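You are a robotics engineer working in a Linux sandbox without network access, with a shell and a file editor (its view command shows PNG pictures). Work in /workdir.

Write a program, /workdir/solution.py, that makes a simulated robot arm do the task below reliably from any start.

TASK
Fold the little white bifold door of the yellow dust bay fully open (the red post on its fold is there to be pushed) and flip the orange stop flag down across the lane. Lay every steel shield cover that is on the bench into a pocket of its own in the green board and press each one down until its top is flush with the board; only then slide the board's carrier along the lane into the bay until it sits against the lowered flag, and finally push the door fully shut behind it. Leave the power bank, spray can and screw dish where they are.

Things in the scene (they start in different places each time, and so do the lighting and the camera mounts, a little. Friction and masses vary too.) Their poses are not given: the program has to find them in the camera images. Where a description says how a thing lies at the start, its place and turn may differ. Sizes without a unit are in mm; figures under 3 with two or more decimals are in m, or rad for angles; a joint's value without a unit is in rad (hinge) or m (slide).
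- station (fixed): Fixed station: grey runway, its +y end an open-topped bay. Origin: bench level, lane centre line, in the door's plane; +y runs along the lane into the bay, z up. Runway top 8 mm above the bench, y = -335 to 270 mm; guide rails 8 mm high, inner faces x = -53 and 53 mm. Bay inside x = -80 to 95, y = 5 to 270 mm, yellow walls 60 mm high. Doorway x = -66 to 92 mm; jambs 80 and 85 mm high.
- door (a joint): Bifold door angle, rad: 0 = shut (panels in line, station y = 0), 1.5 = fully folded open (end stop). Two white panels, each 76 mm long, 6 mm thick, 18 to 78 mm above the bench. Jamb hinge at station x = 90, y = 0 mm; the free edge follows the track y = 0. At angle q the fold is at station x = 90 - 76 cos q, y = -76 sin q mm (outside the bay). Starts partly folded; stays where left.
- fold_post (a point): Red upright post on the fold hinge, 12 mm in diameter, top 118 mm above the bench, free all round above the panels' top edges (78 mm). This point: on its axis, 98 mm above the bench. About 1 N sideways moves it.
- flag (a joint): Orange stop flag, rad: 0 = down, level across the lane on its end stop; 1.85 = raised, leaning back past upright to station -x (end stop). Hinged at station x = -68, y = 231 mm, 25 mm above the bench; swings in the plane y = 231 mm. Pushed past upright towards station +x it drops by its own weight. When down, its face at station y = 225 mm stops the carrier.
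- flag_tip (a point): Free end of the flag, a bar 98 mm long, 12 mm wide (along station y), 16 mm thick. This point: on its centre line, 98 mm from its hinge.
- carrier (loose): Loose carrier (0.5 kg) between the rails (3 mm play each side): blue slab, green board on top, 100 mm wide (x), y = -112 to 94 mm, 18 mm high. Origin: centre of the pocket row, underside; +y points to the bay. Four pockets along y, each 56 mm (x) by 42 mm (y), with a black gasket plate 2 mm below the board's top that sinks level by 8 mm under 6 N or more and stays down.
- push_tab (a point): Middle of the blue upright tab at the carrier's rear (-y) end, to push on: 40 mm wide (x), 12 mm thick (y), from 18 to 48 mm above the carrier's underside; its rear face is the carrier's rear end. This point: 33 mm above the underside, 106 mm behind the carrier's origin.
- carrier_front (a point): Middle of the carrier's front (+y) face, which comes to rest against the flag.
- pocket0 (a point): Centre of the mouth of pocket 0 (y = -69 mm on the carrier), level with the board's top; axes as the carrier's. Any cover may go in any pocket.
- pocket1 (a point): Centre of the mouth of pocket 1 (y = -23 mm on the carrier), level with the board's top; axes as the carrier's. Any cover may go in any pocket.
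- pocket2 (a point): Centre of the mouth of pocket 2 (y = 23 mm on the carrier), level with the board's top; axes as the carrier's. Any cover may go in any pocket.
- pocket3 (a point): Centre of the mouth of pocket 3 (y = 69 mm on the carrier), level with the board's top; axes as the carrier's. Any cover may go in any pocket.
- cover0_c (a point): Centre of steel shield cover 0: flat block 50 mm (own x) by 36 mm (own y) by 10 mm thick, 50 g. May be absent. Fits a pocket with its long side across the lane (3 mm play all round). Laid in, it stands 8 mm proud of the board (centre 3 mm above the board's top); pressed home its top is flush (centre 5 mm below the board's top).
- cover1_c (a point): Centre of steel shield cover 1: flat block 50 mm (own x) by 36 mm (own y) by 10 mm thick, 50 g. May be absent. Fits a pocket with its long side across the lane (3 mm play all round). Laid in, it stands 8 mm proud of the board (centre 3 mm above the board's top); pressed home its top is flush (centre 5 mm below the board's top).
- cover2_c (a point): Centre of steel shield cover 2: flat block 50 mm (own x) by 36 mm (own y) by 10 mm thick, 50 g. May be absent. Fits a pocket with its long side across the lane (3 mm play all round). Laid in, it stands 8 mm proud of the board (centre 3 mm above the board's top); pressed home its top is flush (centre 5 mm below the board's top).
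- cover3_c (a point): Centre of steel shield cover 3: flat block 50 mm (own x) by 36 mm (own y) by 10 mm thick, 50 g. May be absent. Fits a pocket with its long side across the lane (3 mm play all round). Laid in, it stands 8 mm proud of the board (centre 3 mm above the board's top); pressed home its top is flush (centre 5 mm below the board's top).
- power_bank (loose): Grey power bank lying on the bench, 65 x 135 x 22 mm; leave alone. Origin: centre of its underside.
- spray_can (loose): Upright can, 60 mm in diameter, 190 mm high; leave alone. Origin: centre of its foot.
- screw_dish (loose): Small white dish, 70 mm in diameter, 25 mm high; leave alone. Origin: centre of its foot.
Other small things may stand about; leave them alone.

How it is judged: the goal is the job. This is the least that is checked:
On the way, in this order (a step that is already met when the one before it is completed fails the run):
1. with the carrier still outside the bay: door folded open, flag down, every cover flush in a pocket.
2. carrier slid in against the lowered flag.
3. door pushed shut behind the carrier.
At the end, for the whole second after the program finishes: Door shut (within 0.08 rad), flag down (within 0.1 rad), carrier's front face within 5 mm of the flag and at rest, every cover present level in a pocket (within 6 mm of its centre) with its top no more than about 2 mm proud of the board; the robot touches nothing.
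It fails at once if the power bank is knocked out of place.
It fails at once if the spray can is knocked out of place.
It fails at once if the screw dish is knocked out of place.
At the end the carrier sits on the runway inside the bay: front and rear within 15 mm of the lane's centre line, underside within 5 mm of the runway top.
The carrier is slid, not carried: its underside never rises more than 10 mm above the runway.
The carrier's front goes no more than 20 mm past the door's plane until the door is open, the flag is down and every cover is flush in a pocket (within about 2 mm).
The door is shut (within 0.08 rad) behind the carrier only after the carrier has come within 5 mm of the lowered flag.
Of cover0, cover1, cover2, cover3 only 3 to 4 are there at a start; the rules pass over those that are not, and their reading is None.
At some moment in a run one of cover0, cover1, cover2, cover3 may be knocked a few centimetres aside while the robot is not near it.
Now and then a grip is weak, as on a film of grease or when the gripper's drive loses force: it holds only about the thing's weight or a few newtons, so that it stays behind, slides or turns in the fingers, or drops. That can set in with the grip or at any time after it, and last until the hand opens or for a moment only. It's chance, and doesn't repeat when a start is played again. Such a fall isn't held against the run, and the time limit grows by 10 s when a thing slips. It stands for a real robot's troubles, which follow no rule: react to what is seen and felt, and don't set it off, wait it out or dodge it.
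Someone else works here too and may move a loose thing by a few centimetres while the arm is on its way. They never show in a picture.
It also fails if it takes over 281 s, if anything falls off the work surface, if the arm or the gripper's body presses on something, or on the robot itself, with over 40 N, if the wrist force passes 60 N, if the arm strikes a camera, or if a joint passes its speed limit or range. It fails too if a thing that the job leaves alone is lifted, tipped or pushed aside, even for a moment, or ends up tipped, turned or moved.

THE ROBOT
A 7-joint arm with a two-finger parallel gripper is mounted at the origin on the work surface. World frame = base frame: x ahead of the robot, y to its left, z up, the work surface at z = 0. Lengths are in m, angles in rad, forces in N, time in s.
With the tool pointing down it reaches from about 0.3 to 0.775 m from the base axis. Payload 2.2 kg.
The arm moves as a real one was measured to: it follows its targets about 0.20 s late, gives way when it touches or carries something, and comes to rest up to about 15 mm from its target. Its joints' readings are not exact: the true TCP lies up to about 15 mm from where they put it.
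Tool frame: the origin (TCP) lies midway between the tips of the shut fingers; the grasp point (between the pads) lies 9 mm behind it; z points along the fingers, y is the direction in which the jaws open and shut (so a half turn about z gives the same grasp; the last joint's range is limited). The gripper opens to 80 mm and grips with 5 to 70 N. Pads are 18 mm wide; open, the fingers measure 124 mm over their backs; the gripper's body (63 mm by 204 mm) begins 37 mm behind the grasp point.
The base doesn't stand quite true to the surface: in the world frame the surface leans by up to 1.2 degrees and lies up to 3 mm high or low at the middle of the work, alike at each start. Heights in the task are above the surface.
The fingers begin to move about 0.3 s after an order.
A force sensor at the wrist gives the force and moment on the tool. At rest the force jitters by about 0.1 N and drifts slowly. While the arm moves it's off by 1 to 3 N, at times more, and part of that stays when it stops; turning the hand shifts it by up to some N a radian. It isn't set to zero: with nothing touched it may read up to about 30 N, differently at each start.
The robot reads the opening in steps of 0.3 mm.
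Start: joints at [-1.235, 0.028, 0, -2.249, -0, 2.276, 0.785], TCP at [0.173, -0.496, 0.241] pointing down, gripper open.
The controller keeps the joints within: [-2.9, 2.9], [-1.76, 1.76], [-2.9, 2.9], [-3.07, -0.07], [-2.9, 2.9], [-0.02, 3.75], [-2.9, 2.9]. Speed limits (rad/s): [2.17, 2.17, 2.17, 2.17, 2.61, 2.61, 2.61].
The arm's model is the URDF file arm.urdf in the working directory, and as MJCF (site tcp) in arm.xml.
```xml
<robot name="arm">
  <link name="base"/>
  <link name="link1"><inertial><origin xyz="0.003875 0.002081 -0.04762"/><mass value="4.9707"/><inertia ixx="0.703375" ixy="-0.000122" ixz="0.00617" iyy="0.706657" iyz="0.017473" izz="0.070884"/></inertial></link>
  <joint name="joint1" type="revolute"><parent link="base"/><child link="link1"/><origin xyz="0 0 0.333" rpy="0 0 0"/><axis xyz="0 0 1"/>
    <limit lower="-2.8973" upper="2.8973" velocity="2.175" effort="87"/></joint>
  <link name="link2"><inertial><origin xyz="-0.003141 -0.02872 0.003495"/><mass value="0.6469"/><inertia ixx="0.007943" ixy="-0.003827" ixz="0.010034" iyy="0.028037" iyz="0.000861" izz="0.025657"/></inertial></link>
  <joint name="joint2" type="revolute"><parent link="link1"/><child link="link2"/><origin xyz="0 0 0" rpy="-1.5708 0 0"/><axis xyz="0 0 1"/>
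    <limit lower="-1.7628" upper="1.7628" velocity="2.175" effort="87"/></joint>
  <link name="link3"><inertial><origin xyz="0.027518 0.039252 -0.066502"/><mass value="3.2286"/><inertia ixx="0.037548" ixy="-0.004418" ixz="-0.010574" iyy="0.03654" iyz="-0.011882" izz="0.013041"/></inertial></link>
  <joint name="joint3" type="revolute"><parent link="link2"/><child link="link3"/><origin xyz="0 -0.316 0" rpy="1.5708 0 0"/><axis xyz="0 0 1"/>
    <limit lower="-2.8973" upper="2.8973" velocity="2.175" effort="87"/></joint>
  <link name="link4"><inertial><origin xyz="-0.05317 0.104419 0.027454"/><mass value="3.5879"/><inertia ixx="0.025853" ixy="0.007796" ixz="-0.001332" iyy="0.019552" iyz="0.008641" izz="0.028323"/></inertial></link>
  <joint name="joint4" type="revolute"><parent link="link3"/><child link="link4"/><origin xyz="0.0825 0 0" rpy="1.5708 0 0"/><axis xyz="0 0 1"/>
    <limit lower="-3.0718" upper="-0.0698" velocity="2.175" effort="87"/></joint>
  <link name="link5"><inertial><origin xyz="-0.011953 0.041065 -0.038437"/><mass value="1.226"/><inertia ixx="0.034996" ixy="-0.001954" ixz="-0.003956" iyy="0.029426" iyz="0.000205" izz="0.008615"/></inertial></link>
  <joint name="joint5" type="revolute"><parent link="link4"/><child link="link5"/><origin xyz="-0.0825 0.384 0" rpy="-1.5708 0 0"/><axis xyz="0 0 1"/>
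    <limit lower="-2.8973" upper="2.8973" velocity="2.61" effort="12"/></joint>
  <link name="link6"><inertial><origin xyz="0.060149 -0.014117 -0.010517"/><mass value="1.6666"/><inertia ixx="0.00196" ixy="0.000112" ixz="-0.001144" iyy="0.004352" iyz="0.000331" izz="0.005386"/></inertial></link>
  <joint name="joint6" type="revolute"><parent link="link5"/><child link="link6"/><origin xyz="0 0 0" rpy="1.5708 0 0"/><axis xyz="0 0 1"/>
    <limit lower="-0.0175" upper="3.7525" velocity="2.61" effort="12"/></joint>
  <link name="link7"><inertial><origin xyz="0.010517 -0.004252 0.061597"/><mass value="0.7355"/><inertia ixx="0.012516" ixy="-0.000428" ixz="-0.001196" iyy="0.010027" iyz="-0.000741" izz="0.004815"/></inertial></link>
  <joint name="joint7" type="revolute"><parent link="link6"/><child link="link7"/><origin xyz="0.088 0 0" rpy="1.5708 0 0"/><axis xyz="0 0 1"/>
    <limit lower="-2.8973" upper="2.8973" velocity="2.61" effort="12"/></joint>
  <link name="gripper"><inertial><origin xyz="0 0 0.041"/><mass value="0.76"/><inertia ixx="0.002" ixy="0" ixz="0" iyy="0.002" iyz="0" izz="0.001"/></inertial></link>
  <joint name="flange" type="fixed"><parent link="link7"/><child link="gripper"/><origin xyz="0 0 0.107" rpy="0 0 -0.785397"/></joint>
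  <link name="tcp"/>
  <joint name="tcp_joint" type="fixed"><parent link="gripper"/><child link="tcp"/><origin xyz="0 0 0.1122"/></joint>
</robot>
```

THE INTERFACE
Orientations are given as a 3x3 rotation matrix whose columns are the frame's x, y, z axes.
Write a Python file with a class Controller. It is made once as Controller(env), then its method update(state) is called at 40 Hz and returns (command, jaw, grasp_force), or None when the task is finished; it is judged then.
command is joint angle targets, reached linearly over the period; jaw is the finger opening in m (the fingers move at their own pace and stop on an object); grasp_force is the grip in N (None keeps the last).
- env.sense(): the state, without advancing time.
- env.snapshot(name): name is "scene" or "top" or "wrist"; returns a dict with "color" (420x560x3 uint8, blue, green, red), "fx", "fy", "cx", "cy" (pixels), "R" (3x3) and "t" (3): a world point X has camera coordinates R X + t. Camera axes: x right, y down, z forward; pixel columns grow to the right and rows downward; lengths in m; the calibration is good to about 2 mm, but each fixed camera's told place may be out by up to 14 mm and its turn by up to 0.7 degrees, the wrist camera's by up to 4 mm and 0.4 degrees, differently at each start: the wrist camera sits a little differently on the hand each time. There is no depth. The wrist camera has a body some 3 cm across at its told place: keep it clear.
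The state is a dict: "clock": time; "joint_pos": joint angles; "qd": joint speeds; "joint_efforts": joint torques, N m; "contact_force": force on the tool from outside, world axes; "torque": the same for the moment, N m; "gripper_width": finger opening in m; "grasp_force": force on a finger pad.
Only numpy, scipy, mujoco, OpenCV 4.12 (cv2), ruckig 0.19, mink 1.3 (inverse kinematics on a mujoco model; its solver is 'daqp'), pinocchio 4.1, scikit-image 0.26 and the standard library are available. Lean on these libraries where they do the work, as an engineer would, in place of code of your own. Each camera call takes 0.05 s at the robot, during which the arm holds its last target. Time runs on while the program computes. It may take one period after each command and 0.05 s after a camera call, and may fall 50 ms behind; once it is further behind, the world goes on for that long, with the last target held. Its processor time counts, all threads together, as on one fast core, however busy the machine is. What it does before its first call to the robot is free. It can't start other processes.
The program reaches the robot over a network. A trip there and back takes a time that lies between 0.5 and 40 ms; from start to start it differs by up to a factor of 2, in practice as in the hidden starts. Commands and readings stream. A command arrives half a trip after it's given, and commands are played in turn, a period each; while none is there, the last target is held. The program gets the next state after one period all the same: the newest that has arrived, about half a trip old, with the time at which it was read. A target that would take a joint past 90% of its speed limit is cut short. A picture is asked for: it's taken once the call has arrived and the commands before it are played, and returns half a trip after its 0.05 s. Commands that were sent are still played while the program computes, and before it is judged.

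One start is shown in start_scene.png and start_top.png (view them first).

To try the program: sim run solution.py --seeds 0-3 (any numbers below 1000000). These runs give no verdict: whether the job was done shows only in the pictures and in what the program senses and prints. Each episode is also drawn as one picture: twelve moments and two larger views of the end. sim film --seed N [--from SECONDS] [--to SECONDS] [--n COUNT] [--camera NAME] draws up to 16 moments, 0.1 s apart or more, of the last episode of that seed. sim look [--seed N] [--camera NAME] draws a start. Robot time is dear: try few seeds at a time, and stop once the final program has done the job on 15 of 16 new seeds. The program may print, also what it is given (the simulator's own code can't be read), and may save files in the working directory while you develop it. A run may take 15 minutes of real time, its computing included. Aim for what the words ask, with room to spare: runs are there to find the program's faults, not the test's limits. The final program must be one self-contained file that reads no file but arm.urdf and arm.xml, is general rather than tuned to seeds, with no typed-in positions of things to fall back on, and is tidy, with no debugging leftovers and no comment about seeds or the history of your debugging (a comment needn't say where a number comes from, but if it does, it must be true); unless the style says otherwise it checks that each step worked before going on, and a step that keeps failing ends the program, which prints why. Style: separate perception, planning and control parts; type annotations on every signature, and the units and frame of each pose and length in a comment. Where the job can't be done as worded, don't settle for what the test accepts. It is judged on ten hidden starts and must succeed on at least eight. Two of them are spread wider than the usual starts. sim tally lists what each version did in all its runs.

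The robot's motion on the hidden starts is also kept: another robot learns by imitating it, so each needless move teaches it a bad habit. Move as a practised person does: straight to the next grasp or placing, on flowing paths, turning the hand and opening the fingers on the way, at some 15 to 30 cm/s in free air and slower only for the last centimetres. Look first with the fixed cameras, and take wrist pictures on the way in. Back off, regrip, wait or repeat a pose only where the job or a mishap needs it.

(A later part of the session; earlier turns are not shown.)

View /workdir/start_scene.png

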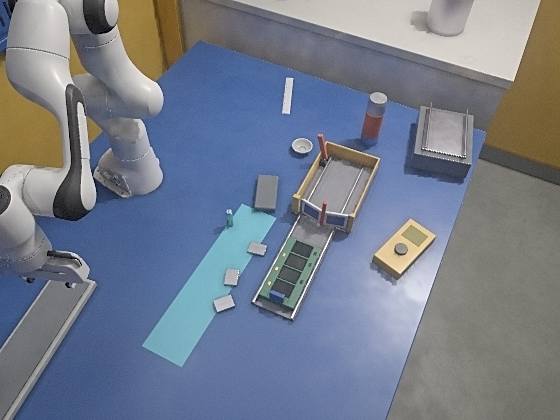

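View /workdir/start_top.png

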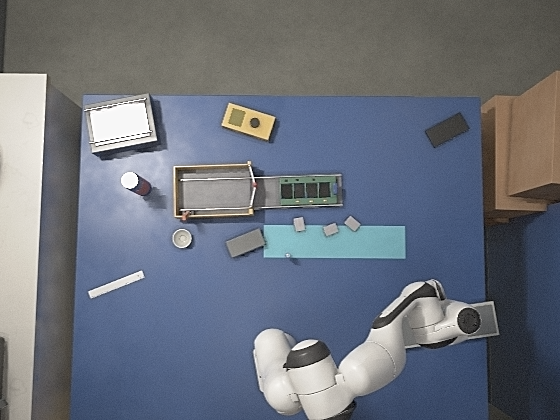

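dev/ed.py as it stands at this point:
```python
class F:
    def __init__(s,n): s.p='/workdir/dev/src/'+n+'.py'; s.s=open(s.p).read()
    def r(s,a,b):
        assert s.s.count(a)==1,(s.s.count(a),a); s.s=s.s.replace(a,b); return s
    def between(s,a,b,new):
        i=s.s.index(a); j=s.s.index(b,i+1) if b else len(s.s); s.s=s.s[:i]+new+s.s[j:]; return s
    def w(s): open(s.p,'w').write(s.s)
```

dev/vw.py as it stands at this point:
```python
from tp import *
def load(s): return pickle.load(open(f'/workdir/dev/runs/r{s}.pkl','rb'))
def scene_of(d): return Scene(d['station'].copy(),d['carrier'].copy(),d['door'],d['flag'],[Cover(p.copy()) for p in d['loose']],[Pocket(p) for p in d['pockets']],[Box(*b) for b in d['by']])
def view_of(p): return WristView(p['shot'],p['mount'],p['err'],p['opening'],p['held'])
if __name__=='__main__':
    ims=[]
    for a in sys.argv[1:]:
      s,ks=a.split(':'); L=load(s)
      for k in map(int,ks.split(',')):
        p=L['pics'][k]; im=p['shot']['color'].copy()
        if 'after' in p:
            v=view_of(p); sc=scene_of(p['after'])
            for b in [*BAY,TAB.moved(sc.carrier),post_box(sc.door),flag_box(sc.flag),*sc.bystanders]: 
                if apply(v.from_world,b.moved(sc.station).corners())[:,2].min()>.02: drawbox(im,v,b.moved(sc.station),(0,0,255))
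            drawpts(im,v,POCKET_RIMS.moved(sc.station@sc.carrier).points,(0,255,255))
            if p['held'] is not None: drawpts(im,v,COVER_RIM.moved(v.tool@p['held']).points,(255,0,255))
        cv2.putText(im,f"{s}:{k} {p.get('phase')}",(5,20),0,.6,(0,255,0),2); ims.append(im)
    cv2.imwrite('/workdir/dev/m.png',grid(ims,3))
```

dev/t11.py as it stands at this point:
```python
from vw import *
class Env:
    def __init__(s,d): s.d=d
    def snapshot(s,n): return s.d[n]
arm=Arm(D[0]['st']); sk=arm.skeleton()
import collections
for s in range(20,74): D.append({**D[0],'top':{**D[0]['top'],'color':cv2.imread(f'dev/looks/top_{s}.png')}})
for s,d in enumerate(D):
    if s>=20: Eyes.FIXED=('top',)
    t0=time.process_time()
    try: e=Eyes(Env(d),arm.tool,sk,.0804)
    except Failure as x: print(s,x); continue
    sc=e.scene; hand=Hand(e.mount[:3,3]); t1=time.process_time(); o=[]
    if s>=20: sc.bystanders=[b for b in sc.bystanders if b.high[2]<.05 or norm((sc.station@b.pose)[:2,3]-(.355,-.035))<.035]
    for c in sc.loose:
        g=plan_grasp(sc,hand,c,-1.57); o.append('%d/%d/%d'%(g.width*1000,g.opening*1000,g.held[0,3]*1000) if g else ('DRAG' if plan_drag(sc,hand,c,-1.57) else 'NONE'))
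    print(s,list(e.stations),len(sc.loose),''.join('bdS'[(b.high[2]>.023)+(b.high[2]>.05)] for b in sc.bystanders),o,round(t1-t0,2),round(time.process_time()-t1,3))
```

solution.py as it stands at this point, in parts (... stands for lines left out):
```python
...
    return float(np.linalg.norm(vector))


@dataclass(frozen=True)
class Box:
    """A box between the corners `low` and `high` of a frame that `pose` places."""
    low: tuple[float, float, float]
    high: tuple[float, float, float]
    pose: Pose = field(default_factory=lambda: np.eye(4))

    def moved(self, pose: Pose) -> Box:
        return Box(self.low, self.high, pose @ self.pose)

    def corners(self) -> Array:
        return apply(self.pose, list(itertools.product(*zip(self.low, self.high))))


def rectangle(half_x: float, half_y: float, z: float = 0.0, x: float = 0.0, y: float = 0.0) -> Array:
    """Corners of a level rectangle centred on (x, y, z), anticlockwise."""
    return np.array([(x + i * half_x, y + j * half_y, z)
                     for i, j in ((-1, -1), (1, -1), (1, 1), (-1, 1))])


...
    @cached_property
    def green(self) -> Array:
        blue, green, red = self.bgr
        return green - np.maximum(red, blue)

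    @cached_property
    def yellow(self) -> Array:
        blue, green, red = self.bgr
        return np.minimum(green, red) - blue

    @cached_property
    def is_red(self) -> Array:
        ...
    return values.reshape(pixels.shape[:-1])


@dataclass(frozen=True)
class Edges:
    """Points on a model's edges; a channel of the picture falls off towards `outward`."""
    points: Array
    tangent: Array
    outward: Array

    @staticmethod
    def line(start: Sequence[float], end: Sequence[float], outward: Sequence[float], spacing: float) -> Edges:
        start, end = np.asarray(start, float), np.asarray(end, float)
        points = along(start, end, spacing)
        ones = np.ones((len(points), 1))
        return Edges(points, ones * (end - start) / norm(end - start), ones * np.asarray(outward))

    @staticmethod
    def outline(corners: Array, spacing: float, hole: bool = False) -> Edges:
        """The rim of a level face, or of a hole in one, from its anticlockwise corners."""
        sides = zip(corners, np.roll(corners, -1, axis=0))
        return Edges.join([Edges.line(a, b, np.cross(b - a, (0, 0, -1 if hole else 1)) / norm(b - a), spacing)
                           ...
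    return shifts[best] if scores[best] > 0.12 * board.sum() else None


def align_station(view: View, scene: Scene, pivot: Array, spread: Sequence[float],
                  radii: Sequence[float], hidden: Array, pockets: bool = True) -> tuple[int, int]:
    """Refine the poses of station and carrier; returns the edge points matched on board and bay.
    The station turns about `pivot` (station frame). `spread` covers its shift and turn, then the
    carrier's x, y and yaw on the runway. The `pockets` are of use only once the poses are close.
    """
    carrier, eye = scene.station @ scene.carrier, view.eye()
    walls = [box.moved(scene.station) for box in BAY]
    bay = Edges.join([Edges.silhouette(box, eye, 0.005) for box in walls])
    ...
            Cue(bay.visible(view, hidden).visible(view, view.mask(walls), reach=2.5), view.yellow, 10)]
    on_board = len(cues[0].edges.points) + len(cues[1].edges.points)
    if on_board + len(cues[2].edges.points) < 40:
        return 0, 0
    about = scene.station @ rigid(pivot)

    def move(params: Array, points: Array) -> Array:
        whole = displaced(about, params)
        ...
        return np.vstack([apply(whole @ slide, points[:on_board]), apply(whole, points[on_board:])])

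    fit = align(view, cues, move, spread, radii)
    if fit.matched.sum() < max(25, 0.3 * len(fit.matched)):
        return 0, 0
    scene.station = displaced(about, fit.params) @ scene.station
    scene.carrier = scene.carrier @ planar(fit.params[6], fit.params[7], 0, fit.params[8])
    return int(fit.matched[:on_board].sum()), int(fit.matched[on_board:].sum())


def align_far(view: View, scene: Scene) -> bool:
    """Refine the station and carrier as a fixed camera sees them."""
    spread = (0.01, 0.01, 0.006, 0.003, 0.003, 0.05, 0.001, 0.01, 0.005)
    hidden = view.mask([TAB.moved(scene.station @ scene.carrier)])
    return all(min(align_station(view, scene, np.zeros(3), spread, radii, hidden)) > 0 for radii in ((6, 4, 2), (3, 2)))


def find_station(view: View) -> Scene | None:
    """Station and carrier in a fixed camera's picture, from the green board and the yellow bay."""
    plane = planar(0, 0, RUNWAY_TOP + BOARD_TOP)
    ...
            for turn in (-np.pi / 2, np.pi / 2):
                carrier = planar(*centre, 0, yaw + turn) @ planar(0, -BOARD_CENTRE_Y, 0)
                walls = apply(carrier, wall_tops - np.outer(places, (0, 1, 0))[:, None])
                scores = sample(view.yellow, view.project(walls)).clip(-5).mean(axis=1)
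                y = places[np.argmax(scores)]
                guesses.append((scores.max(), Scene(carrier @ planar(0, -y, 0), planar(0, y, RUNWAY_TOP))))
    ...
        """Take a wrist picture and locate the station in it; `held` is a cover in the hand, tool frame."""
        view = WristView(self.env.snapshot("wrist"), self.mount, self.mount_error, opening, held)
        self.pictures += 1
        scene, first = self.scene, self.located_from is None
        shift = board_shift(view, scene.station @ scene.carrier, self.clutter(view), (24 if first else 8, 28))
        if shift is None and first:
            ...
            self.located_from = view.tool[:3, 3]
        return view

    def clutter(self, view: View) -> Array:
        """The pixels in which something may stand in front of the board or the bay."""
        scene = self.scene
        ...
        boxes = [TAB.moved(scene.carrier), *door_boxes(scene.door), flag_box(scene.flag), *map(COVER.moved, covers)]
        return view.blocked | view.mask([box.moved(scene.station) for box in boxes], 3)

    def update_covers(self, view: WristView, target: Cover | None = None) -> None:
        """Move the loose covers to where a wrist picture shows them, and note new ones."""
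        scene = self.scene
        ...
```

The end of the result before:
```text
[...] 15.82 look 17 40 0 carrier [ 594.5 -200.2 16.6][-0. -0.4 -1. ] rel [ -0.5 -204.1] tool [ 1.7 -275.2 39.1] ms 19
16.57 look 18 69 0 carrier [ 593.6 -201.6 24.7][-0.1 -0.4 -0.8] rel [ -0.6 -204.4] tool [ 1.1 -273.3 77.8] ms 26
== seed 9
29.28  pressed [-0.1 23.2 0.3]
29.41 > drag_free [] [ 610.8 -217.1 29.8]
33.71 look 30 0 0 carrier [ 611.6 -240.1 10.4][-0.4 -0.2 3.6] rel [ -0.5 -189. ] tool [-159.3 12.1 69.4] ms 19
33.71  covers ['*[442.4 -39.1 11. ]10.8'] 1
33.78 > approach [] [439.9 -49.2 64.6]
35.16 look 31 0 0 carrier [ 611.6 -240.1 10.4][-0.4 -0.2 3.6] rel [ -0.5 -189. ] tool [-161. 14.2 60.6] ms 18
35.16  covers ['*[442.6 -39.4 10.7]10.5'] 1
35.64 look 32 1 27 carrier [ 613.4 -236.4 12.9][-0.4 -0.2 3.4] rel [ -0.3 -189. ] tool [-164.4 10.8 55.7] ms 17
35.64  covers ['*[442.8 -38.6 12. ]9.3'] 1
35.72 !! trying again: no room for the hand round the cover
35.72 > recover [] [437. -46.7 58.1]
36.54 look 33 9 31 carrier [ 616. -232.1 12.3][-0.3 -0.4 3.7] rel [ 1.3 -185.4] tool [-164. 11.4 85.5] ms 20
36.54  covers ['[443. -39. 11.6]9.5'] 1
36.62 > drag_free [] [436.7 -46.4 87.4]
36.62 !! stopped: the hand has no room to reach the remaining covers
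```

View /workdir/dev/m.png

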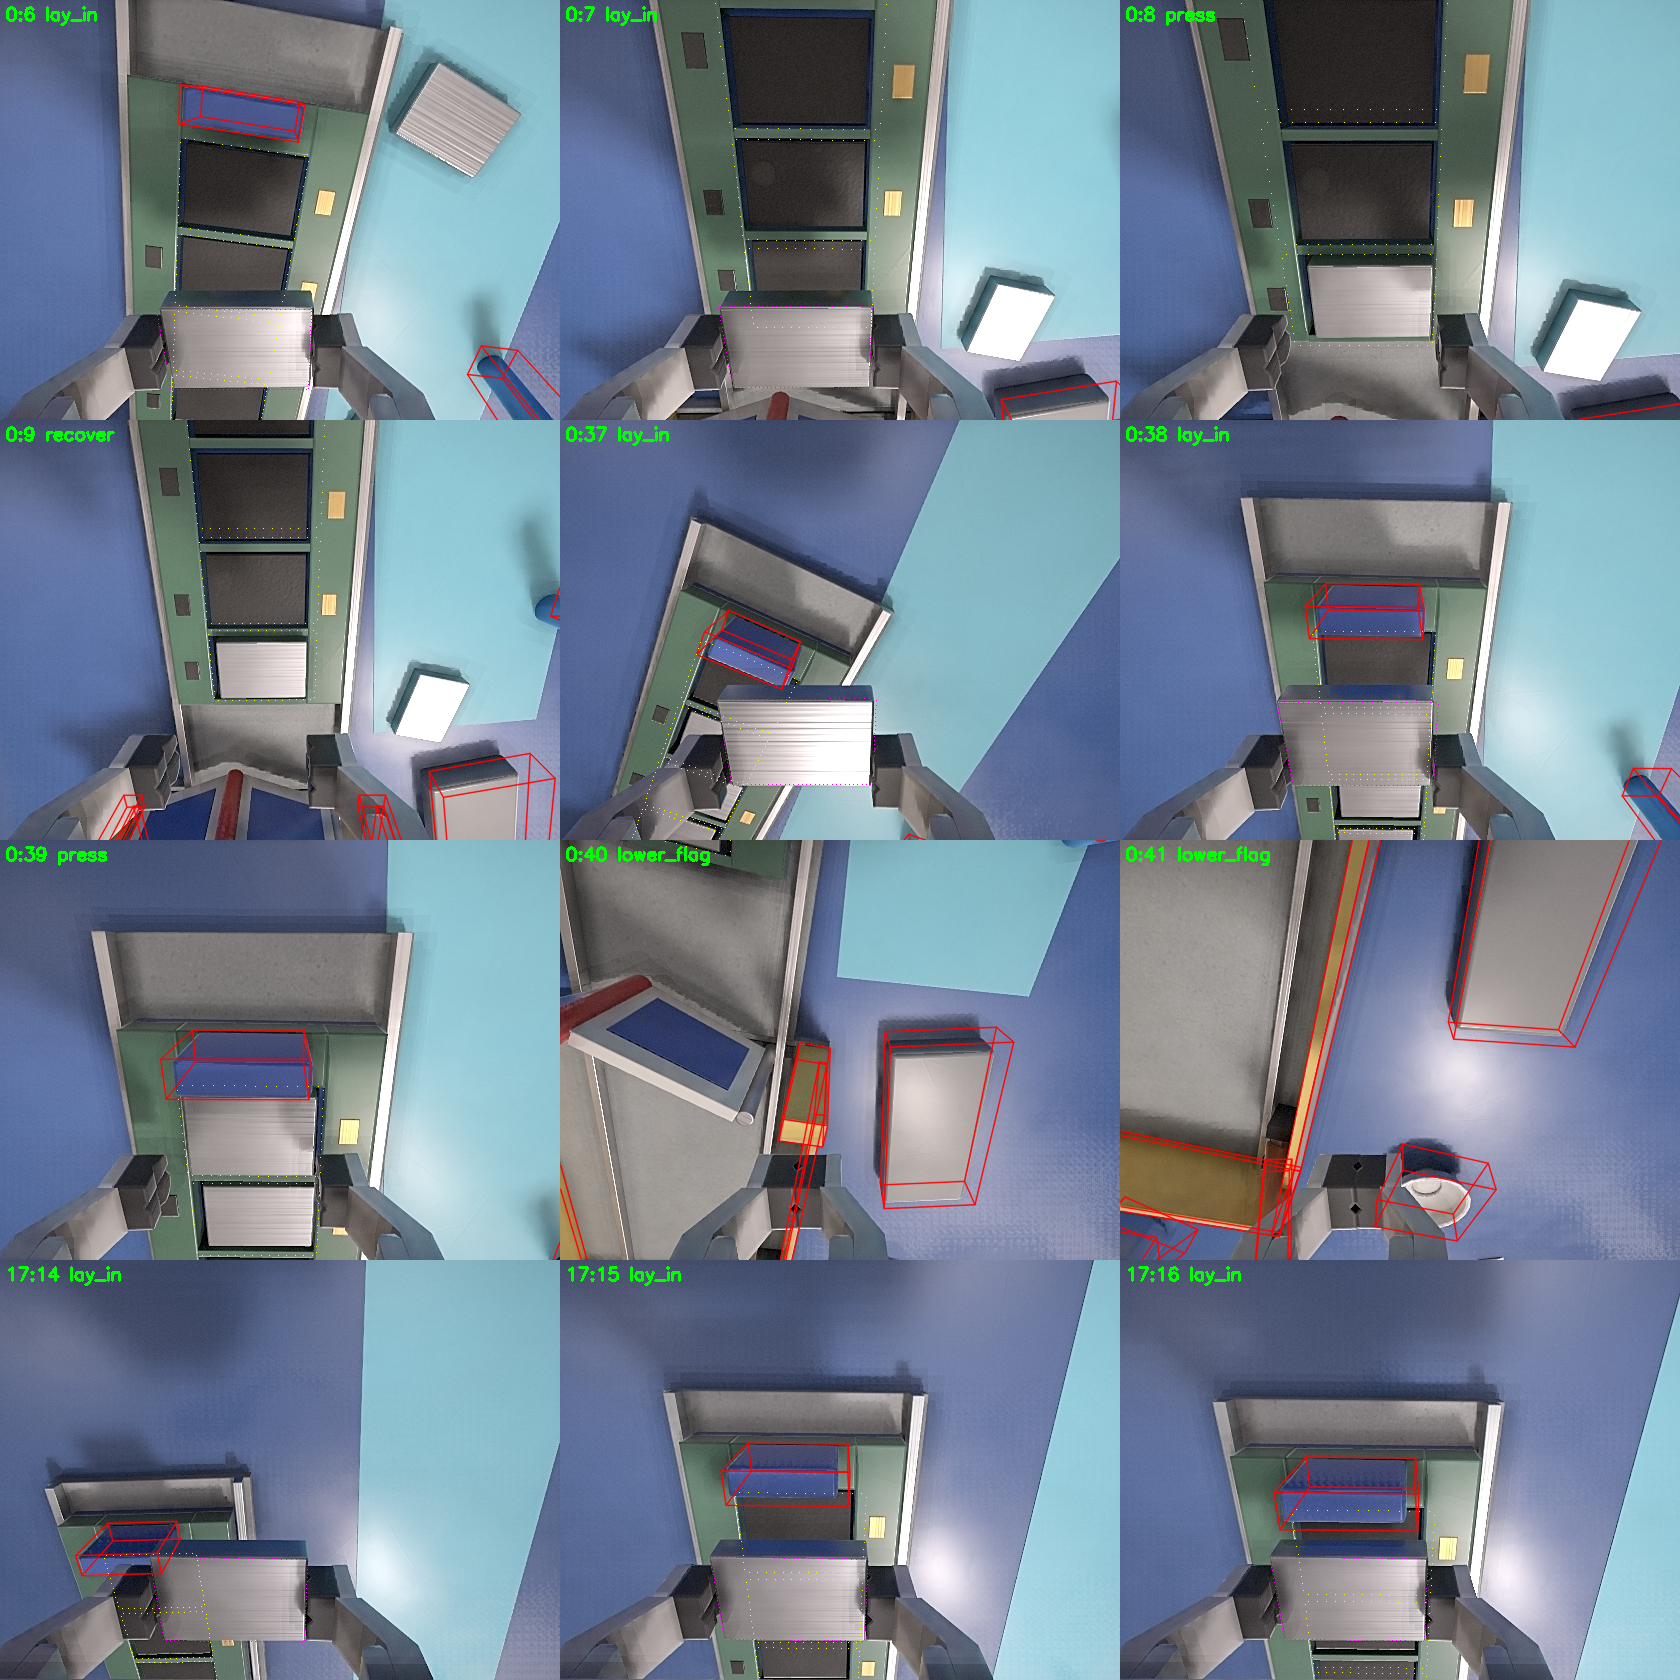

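```bash
cd /workdir; cat > dev/e4.py <<'E'
from ed import F
f=F('2_perc')
f.r("        return green - np.maximum(red, blue)\n","        return np.maximum(green - np.maximum(red, blue), -3)\n").r("        return np.minimum(green, red) - blue\n","        return np.maximum(np.minimum(green, red) - blue, -5)\n").r(".clip(-5).mean(axis=1)",".mean(axis=1)")
f.between("def align_station","    carrier, eye =",'''@dataclass(frozen=True)
class Fix:
    """Poses of station (world frame) and carrier (station frame), and the edge points that bear them out."""
    station: Pose
    carrier: Pose
    on_board: int = 0
    on_bay: int = 0
    share: float = 0.0  # of the edge points in sight


def align_station(view: View, scene: Scene | Fix, pivot: Array, spread: Sequence[float],
                  radii: Sequence[float], hidden: Array, pockets: bool = True) -> Fix:
    """Refine the poses of station and carrier on the edges of the bay and the board.

    The station turns about `pivot` (station frame). `spread` covers its shift and turn, then the
    carrier's x, y and yaw on the runway. The `pockets` are of use only once the poses are close.
    """
''')
f.r("< 40:\n        return 0, 0\n","< 40:\n        return Fix(scene.station, scene.carrier)\n")
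f.between("    if fit.matched.sum() < max(25","def align_far",'''    return Fix(displaced(about, fit.params) @ scene.station, scene.carrier @ planar(*fit.params[6:8], 0, fit.params[8]),
               int(fit.matched[:on_board].sum()), int(fit.matched[on_board:].sum()), float(fit.matched.mean()))


''')
f.between("    return all(min(align_station","def find_station(",'''    fix = align_station(view, scene, np.zeros(3), spread, (6, 4, 2), hidden)
    fix = align_station(view, fix, np.zeros(3), spread, (3, 2), hidden)
    scene.station, scene.carrier = fix.station, fix.carrier
    return fix.share > 0.5 and min(fix.on_board, fix.on_bay) > 60


''')
f.between("        scene, first = self.scene","    def clutter",'''        fix = self.locate(view)
        if fix.share > 0.55:
            self.scene.station, self.scene.carrier = fix.station, fix.carrier
            view.on_board, view.on_bay = fix.on_board, fix.on_bay
            if fix.on_board + fix.on_bay > 70:
                self.located_from = view.tool[:3, 3]
        return view

    def locate(self, view: WristView) -> Fix:
        """The best fit of station and carrier to a wrist picture, searching wider as need be."""
        scene, first = self.scene, self.located_from is None
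        # The error of the joint readings changes with the way that the hand has come.
        doubt = 0.012 if first else min(0.0015 + 0.02 * norm(view.tool[:3, 3] - self.located_from), 0.007)
        tilt = 0.012 if first else 0.003
        spread = (doubt, doubt, 0.5 * doubt, tilt, tilt, 2 * tilt, 0.0005, 0.002, 0.002)
        below_hand = apply(inverse(scene.station), view.tool[:3, 3]) * (1, 1, 0)

        def refine(start: Fix, radius: float) -> Fix:
            if radius:
                start = align_station(view, start, below_hand, spread, (radius, radius / 2, radius / 4),
                                      self.clutter(view, start), pockets=False)
            return align_station(view, start, below_hand, spread, (8, 4, 2), self.clutter(view, start))

        start = Fix(scene.station, scene.carrier)
        fixes = [start] if first else [refine(start, 0)]
        if fixes[-1].share < 0.8 and not first:
            fixes.append(refine(start, min(12 + 4000 * doubt, 36)))
        if fixes[-1].share < 0.7:
            shift = board_shift(view, scene.station @ scene.carrier, self.clutter(view, start), (24 if first else 8, 28))
            if shift is not None and not first and abs(shift[1]) > 0.014:
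                fixes.append(refine(Fix(scene.station, scene.carrier @ planar(0, shift[1], 0)), 20))
            elif shift is not None:
                fixes.append(refine(Fix(scene.station @ planar(*shift, 0), scene.carrier), 24))
        return max(fixes, key=lambda fix: fix.share)

''')
f.between("    def clutter","    def update_covers",'''    def clutter(self, view: View, fix: Fix) -> Array:
        """The pixels in which something may stand in front of the board or the bay."""
        scene = replace(self.scene, station=fix.station, carrier=fix.carrier)
        covers = [cover.pose for cover in scene.loose if on_station(*cover.pose[:2, 3], 0)]
        covers += [scene.pocket(i, LAID_HEIGHT) for i, state in enumerate(scene.pockets) if state is Pocket.LAID]
        boxes = [TAB.moved(scene.carrier), *door_boxes(scene.door), flag_box(scene.flag), *map(COVER.moved, covers)]
        return view.blocked | view.mask([box.moved(scene.station) for box in boxes], 3)

''')
f.w()
E
PYTHONPATH=dev python dev/e4.py; cat > dev/rp.py <<'E'
from vw import *
import part
for s in sys.argv[1].split(','):
    L=load(s); e=Eyes.__new__(Eyes); e.pictures=0; e.located_from=None; e.scene=None; print('== seed',s); bad=[]
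    for k,p in enumerate(L['pics']):
        if 'before' not in p: continue
        b=scene_of(p['before'])
        if e.located_from is not None:
            b.station=e.scene.station
            if abs(b.carrier[1,3]-e.scene.carrier[1,3])<.03 or s=='0': b.carrier=e.scene.carrier
        e.scene=b; e.mount,e.mount_error=p['mount'],p['err']; e.env=type('E',(),{'snapshot':lambda _,n:p['shot']})()
        fx=[]; ol=Eyes.locate; e.locate=lambda v:(fx.append(ol(e,v)),fx[-1])[1]
        t=time.process_time(); v=e.look(p['opening'],p['held']); t=time.process_time()-t; f=fx[0]
        if f.share>0: print(k,p['phase'][:5],f.on_board,f.on_bay,'%.2f'%f.share,((b.station@b.carrier)[:3,3]*1000).round(1),(b.carrier[:2,3]*1000).round(1),'%d'%(t*1000),end=' | ' if k%2 else '\n')
E
python dev/rp.py 0,17,9,3,1 | sed 's/  */ /g'; python dev/t11.py | awk '{printf "%s:%s%s%s ", $1,$2,$3,($1<20?$4:"")}'
```

```text
== seed 0
6 lay_i 134 0 0.99 [535.1 -92.1 10.5] [ -0.5 -189.3] 20
7 lay_i 164 0 0.99 [536.6 -90.9 11.1] [ -0.4 -189. ] 11 | 8 press 134 0 0.92 [536.6 -90.5 10.9] [ -0.4 -188.7] 11
9 recov 217 0 0.94 [537.1 -91.2 11.4] [ -0.4 -189. ] 10 | 10 appro 194 0 0.93 [537.2 -91.2 11.5] [ -0.4 -189. ] 11
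11 appro 155 8 0.96 [537.6 -89.6 11.9] [ -0.1 -188.2] 11 | 12 appro 41 32 0.87 [537.3 -86.2 11.6] [ -0. -187.2] 10
14 lay_i 243 9 0.95 [536.5 -90. 10.8] [ 0. -187.7] 11
15 lay_i 179 3 0.93 [535.7 -90.7 10.2] [ -0. -187.7] 11 | 16 lay_i 160 0 0.94 [535.7 -90.8 10.4] [ -0. -187.8] 10
17 press 159 0 0.90 [536. -91. 10.3] [ 0. -187.9] 11 | 18 appro 236 4 0.94 [536.9 -90.9 10.7] [ 0.1 -187.5] 10
19 appro 187 4 0.93 [537.5 -90.9 10.9] [ 0.1 -186.8] 11 | 20 lay_i 91 0 0.91 [537.1 -90.2 10.6] [ 0.1 -186.6] 12
21 lay_i 90 0 0.91 [537. -90.2 10.6] [ 0.1 -186.6] 10 | 22 lay_i 92 0 0.92 [537.2 -90.2 10.7] [ 0.1 -186.6] 11
23 press 129 0 0.94 [537.3 -90.4 10.7] [ 0.1 -186.7] 10 | 24 appro 199 0 0.99 [537. -90.5 10.7] [ 0.1 -186.7] 10
25 appro 118 0 0.95 [535.4 -91. 10.5] [ 0.1 -186.8] 10 | 27 lay_i 60 0 0.95 [534.5 -91.5 10.8] [ 0. -187.1] 10 | 28 lay_i 126 0 0.74 [535.7 -91.5 10.5] [ 0.1 -187.1] 28
29 press 119 0 0.74 [535.9 -91.4 10.3] [ 0.1 -187. ] 30 | 30 appro 184 0 0.81 [535.6 -92.2 10.3] [ 0.1 -187.3] 14
31 appro 33 0 0.69 [533.2 -94.7 10.9] [ 0.1 -187.9] 25 | 37 lay_i 92 0 0.96 [535.2 -92.9 10.3] [ 0.1 -187.2] 10 | 38 lay_i 100 0 0.89 [535.7 -93.1 10.1] [ 0.1 -187.2] 10
39 press 73 0 0.80 [535.5 -92.2 9.8] [ 0.1 -186.8] 23 | 40 lower 17 58 0.79 [538. -87.8 14.7] [ 0.2 -186.5] 26
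41 lower 0 58 0.89 [539.7 -81.2 15.1] [ 0.2 -186.5] 10 | 42 swing 0 96 0.69 [541.3 -85.2 13.8] [ 0.2 -186.5] 33
43 swing 0 123 0.64 [540.6 -86.2 12.4] [ 0.2 -186.5] 28 | 44 swing 184 19 0.78 [539. -91.2 11. ] [ 0.5 -187.2] 45
46 slide 202 3 0.84 [537.7 -91.5 10.8] [ 0.5 -186.4] 11
47 slide 120 0 0.74 [534. -92.2 10.2] [ 0.4 -186.6] 26 | 48 slide 34 61 0.82 [539.9 -87.3 8.9] [ 0.9 -187.7] 26
49 slide 73 68 0.80 [540.2 -87.7 9.5] [ 1.2 -188. ] 25 | 50 slide 60 66 0.79 [540.2 -87.5 9.5] [ 1.3 -187.9] 24
51 slide 6 48 0.96 [539.9 -85.8 9.8] [ 1.3 -187.1] 8 | 52 slide 44 75 0.71 [540.4 -86.9 9.7] [ 1.5 -187.7] 26
53 slide 43 73 0.72 [540.4 -86.6 10.1] [ 1.7 -187.5] 26 | 54 slide 6 48 0.98 [540.2 -85.6 10. ] [ 1.7 -186.9] 10
== seed 17
7 lay_i 130 0 0.97 [ 600.4 -195.4 10.6] [ -0.5 -203.9] 19 | 8 lay_i 123 0 0.94 [ 600.8 -195.5 11.1] [ -0.4 -204. ] 12
9 press 129 0 0.97 [ 600.8 -195.5 10.9] [ -0.4 -203.9] 13 | 10 appro 131 0 0.96 [ 598.9 -196.1 8.8] [ -0.5 -204.1] 11
14 lay_i 47 0 0.64 [ 596.8 -197. 7.3] [ -0.5 -204.3] 34
15 lay_i 48 0 0.66 [ 598. -197.5 9.2] [ -0.5 -203.7] 45 | 16 lay_i 61 0 0.73 [ 597.7 -198.1 9.5] [ -0.5 -204. ] 24
17 press 70 0 0.71 [ 597.8 -197.7 9.2] [ -0.5 -203.8] 16 | 18 recov 163 0 0.76 [ 598. -198.2 8.9] [ -0.5 -204. ] 25
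19 press 99 0 0.75 [ 598.1 -197.9 9.2] [ -0.5 -203.8] 24 | 20 recov 151 0 0.79 [ 598. -197.8 8.7] [ -0.5 -203.8] 25
21 press 91 0 0.70 [ 598.2 -197.9 9.3] [ -0.5 -203.8] 26 | 22 recov 153 0 0.81 [ 598. -197.8 8.7] [ -0.5 -203.8] 11
23 press 96 0 0.73 [ 598.2 -197.9 9.2] [ -0.5 -203.8] 29 | 24 recov 143 0 0.75 [ 597.9 -198.3 9.1] [ -0.5 -204. ] 29
25 press 96 0 0.73 [ 598.2 -197.9 9.2] [ -0.5 -203.8] 24 | 26 recov 148 0 0.78 [ 598. -198. 8.8] [ -0.5 -203.9] 24
27 press 91 0 0.71 [ 598.2 -197.8 9.2] [ -0.5 -203.8] 27 | 28 recov 150 0 0.79 [ 598. -198. 8.8] [ -0.5 -203.9] 30
29 press 94 0 0.73 [ 598.2 -198. 9.3] [ -0.5 -203.9] 32 | 30 recov 155 0 0.82 [ 598. -197.9 8.8] [ -0.5 -203.8] 13
31 press 95 0 0.73 [ 598.3 -197.8 9.1] [ -0.5 -203.8] 27 | 32 recov 145 0 0.77 [ 598. -198.1 8.9] [ -0.5 -203.9] 26
33 press 99 0 0.76 [ 598.3 -197.6 9. ] [ -0.5 -203.7] 24 | 34 recov 151 0 0.79 [ 598. -198.1 8.9] [ -0.5 -203.9] 26
35 press 95 0 0.73 [ 598.3 -197.8 9.1] [ -0.5 -203.8] 22 | 36 recov 147 0 0.78 [ 598. -198.1 9. ] [ -0.5 -203.9] 25
37 press 96 0 0.73 [ 598.2 -197.9 9.2] [ -0.5 -203.8] 26 | 38 recov 147 0 0.78 [ 598. -198. 8.8] [ -0.5 -203.9] 24
39 press 97 0 0.74 [ 598.3 -197.6 9. ] [ -0.5 -203.7] 24 | 40 recov 149 0 0.78 [ 598. -198.2 9. ] [ -0.5 -204. ] 25
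41 press 96 0 0.73 [ 598.3 -197.8 9.1] [ -0.5 -203.8] 27 | == seed 9
8 lay_i 103 0 0.77 [ 611.6 -238.1 10.5] [ -0.2 -189.3] 18
9 lay_i 126 0 0.95 [ 611.8 -238.8 10.9] [ -0.1 -189.6] 11 | 10 press 124 0 0.93 [ 611.7 -238.9 11. ] [ -0.1 -189.6] 10
11 appro 171 0 0.83 [ 611.6 -239.4 11.4] [ -0.1 -189.7] 10 | 12 appro 33 0 0.65 [ 612.9 -236.4 11.8] [ -0.1 -189.1] 22
15 lay_i 157 0 0.81 [ 611.3 -240.5 9.4] [ -0.2 -190.1] 29 | 16 lay_i 76 0 0.83 [ 608.8 -241. 8.4] [ -0.2 -190.2] 10
17 press 77 0 0.82 [ 608.9 -240.8 8.9] [ -0.2 -190.1] 11 | 18 appro 108 0 0.81 [ 608.3 -240.6 8.7] [ -0.2 -190.2] 13
19 appro 78 0 0.83 [ 608.2 -239.5 8.4] [ -0.2 -189.7] 8 | 21 recov 100 0 0.98 [ 609.8 -240. 9. ] [ -0.1 -189.8] 8 | 22 appro 94 0 0.97 [ 609.9 -239.9 9. ] [ -0.1 -189.7] 8
23 appro 92 0 0.99 [ 609.8 -240. 9. ] [ -0.1 -189.8] 8 | 25 lay_i 134 0 0.91 [ 611.2 -239.8 9.6] [ -0.1 -189.7] 8 | 26 lay_i 166 0 0.93 [ 611.7 -240.1 10.1] [ -0.1 -189.8] 8
27 lay_i 158 0 0.99 [ 612. -239.5 10.5] [ -0.1 -189.5] 8 | 28 lay_i 165 0 0.95 [ 611.5 -240.3 10.2] [ -0.1 -190. ] 8
29 press 144 0 0.95 [ 611.6 -240.1 10.3] [ -0.1 -189.8] 8 | 32 appro 2 27 0.71 [ 613.1 -232.3 12.8] [ 0.1 -185.3] 21
33 recov 8 33 0.89 [ 616.6 -232.7 13. ] [ 1. -186.5] 29 | == seed 3
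5 lay_i 38 0 0.75 [ 599. -124.1 9.9] [ -0.6 -199.5] 15 | 6 lay_i 189 0 0.89 [ 601. -124.1 10.8] [ -0.6 -199.4] 18
7 lay_i 189 0 0.99 [ 601.2 -124.1 10.9] [ -0.6 -199.4] 9 | 8 press 175 0 0.88 [ 601.3 -123.9 10.9] [ -0.6 -199.3] 9
9 appro 217 0 0.93 [ 601.5 -123.7 11. ] [ -0.5 -199.2] 10 | 10 appro 112 0 0.93 [ 602.5 -121.7 11.9] [ -0.5 -198.7] 9
11 appro 26 0 0.62 [ 603.4 -119.9 11.6] [ -0.5 -199.4] 19 | 12 lay_i 106 0 1.00 [ 602.6 -121.1 11.4] [ -0.5 -200. ] 8
13 lay_i 170 0 0.97 [ 600.7 -124.2 10.6] [ -0.6 -200.6] 9 | 14 press 138 0 0.90 [ 600.5 -124.3 10.4] [ -0.6 -200.6] 9
15 appro 148 0 0.91 [ 599.7 -124.6 10.4] [ -0.6 -200.7] 9 | 17 lay_i 55 0 0.69 [ 600.4 -123.7 11.1] [ -0.6 -200.3] 26 | 18 lay_i 144 0 0.98 [ 602.5 -123.4 11.5] [ -0.5 -200.3] 8
19 press 132 0 0.99 [ 602.8 -123. 11.3] [ -0.5 -200.1] 8 | 20 appro 172 0 0.90 [ 600.6 -124.5 10.5] [ -0.5 -200.3] 9
25 lay_i 51 0 0.85 [ 598.8 -126. 9.3] [ -0.6 -200.7] 8 | 26 lay_i 56 0 0.71 [ 600.2 -125. 10. ] [ -0.5 -200.3] 19
27 press 41 0 0.72 [ 600. -125.2 10.1] [ -0.5 -200.4] 19 | 28 lower 0 95 0.79 [ 605. -120.1 16.8] [ -0.5 -200.4] 21
29 lower 0 55 0.96 [ 607.2 -113.5 15.5] [ -0.5 -200.4] 8 | 32 swing 0 79 0.62 [ 607.9 -118.9 16.2] [ -0.5 -200.4] 23
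33 swing 0 91 0.73 [ 607.3 -120.2 13.6] [ -0.5 -200.4] 24 | 34 swing 169 13 0.83 [ 604.3 -123.5 12.6] [ -0.4 -200.9] 9
36 slide 206 0 0.90 [ 602.4 -124.5 11.6] [ -0.5 -201.2] 9
37 slide 155 0 0.99 [ 598.8 -124.7 8.9] [ -0.5 -201.2] 9 | 38 slide 72 0 0.66 [595. 212.1 15.2] [ -0.7 134.7] 35
39 swing 142 30 0.76 [596.2 210.2 15.7] [ -0.8 129.1] 23 | 40 swing 101 34 0.94 [596.2 206.7 14.8] [ -0.8 128.7] 9
41 swing 111 108 0.81 [598. 207.6 15.5] [ -0.8 128.9] 9 | == seed 1
5 lay_i 58 0 0.85 [ 578.2 -120.4 11.9] [ -0.5 -198.8] 12 | 6 lay_i 140 0 1.00 [ 581.1 -120. 12.3] [ -0.5 -198.9] 16
7 lay_i 140 0 1.00 [ 581. -120. 12.] [ -0.5 -198.8] 9 | 8 press 137 0 1.00 [ 581. -119.8 11.8] [ -0.5 -198.7] 9
9 appro 201 0 1.00 [ 580.9 -119.6 11.7] [ -0.5 -198.6] 9 | 10 appro 153 0 0.97 [ 580.3 -119.1 11.3] [ -0.5 -198.4] 8
11 lay_i 141 0 0.97 [ 579.1 -120.6 11.1] [ -0.5 -198.9] 8 | 12 lay_i 67 0 0.81 [ 578.3 -122.3 10.4] [ -0.6 -199.5] 8
13 press 40 0 0.67 [ 578.6 -121.6 10.5] [ -0.6 -199.2] 33 | 14 appro 101 0 0.89 [ 578.8 -121.4 10.1] [ -0.5 -199.2] 8
16 lay_i 52 0 0.91 [ 579.6 -119.8 11.3] [ -0.5 -198.8] 8
17 lay_i 176 0 0.98 [ 580.8 -121. 11.4] [ -0.5 -199.1] 8 | 18 press 149 0 0.97 [ 580.8 -120.9 11.3] [ -0.5 -199. ] 8
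22 lay_i 43 0 0.69 [ 578.7 -121.1 8.4] [ -0.5 -198.4] 26
23 lay_i 124 0 0.97 [ 580.1 -122. 11.2] [ -0.4 -198.7] 8 | 24 press 117 0 0.96 [ 579.8 -121.8 11. ] [ -0.4 -198.6] 8
25 lower 0 111 0.86 [ 583.4 -113.9 16.7] [ -0.4 -198.6] 21 | 26 lower 0 59 0.95 [ 585.2 -107.5 15.6] [ -0.4 -198.6] 8
29 swing 0 106 0.65 [ 585.4 -110.8 15.4] [ -0.4 -198.6] 24 | 30 swing 0 135 0.80 [ 583.8 -113.8 12.9] [ -0.4 -198.6] 8
31 swing 128 17 0.52 [ 583.8 -113.8 12.9] [ -0.4 -198.6] 37 | 33 slide 179 0 0.74 [ 581.5 -121.4 11.3] [ -0.5 -204.3] 21 | 34 slide 129 0 0.85 [ 577.8 -122.2 9.4] [ -0.6 -204.4] 8
35 slide 51 15 0.69 [549.6 213.1 17.7] [ -0.3 134.9] 35 | 36 swing 118 60 0.80 [550.5 212.4 16.8] [ -0.5 134.8] 9
37 swing 113 41 0.79 [551.8 207.5 16.6] [ -0.4 128.7] 22 | 38 swing 104 91 0.69 [551.7 211.3 15. ] [ -0.7 128.4] 39
0:['top','scene']4 1:['top','scene']4 2:['top','scene']4 3:['top','scene']4 4:['top','scene']3 5:['top','scene']4 6:['top','scene']3 7:['top','scene']4 8:['top','scene']3 9:['top','scene']4 10:['top','scene']4 11:['top','scene']4 12:['top','scene']3 13:['top','scene']4 14:['top','scene']4 15:['top','scene']4 16:['top','scene']4 17:['top','scene']4 18:['top','scene']4 19:['top','scene']3 20:['top']4 21:['top']4 22:['top']4 23:['top']4 24:['top']3 25:['top']3 26:['top']3 27:['top']4 28:['top']4 29:['top']3 30:['top']4 31:['top']3 32:['top']3 33:['top']3 34:['top']4 35:['top']4 36:['top']4 37:['top']3 38:['top']4 39:['top']3 40:['top']3 41:['top']3 42:['top']4 43:['top']4 44:['top']3 45:['top']3 46:['top']3 47:['top']4 48:['top']3 49:['top']4 50:['top']3 51:['top']3 52:['top']3 53:['top']4 54:['top']4 55:['top']4 56:['top']3 57:['top']4 58:['top']3 59:['top']3 60:['top']4 61:['top']3 62:['top']4 63:['top']4 64:['top']3 65:['top']3 66:['top']3 67:['top']3 68:['top']3 69:['top']4 70:['top']4 71:['top']2 72:['top']4 73:['top']3
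```

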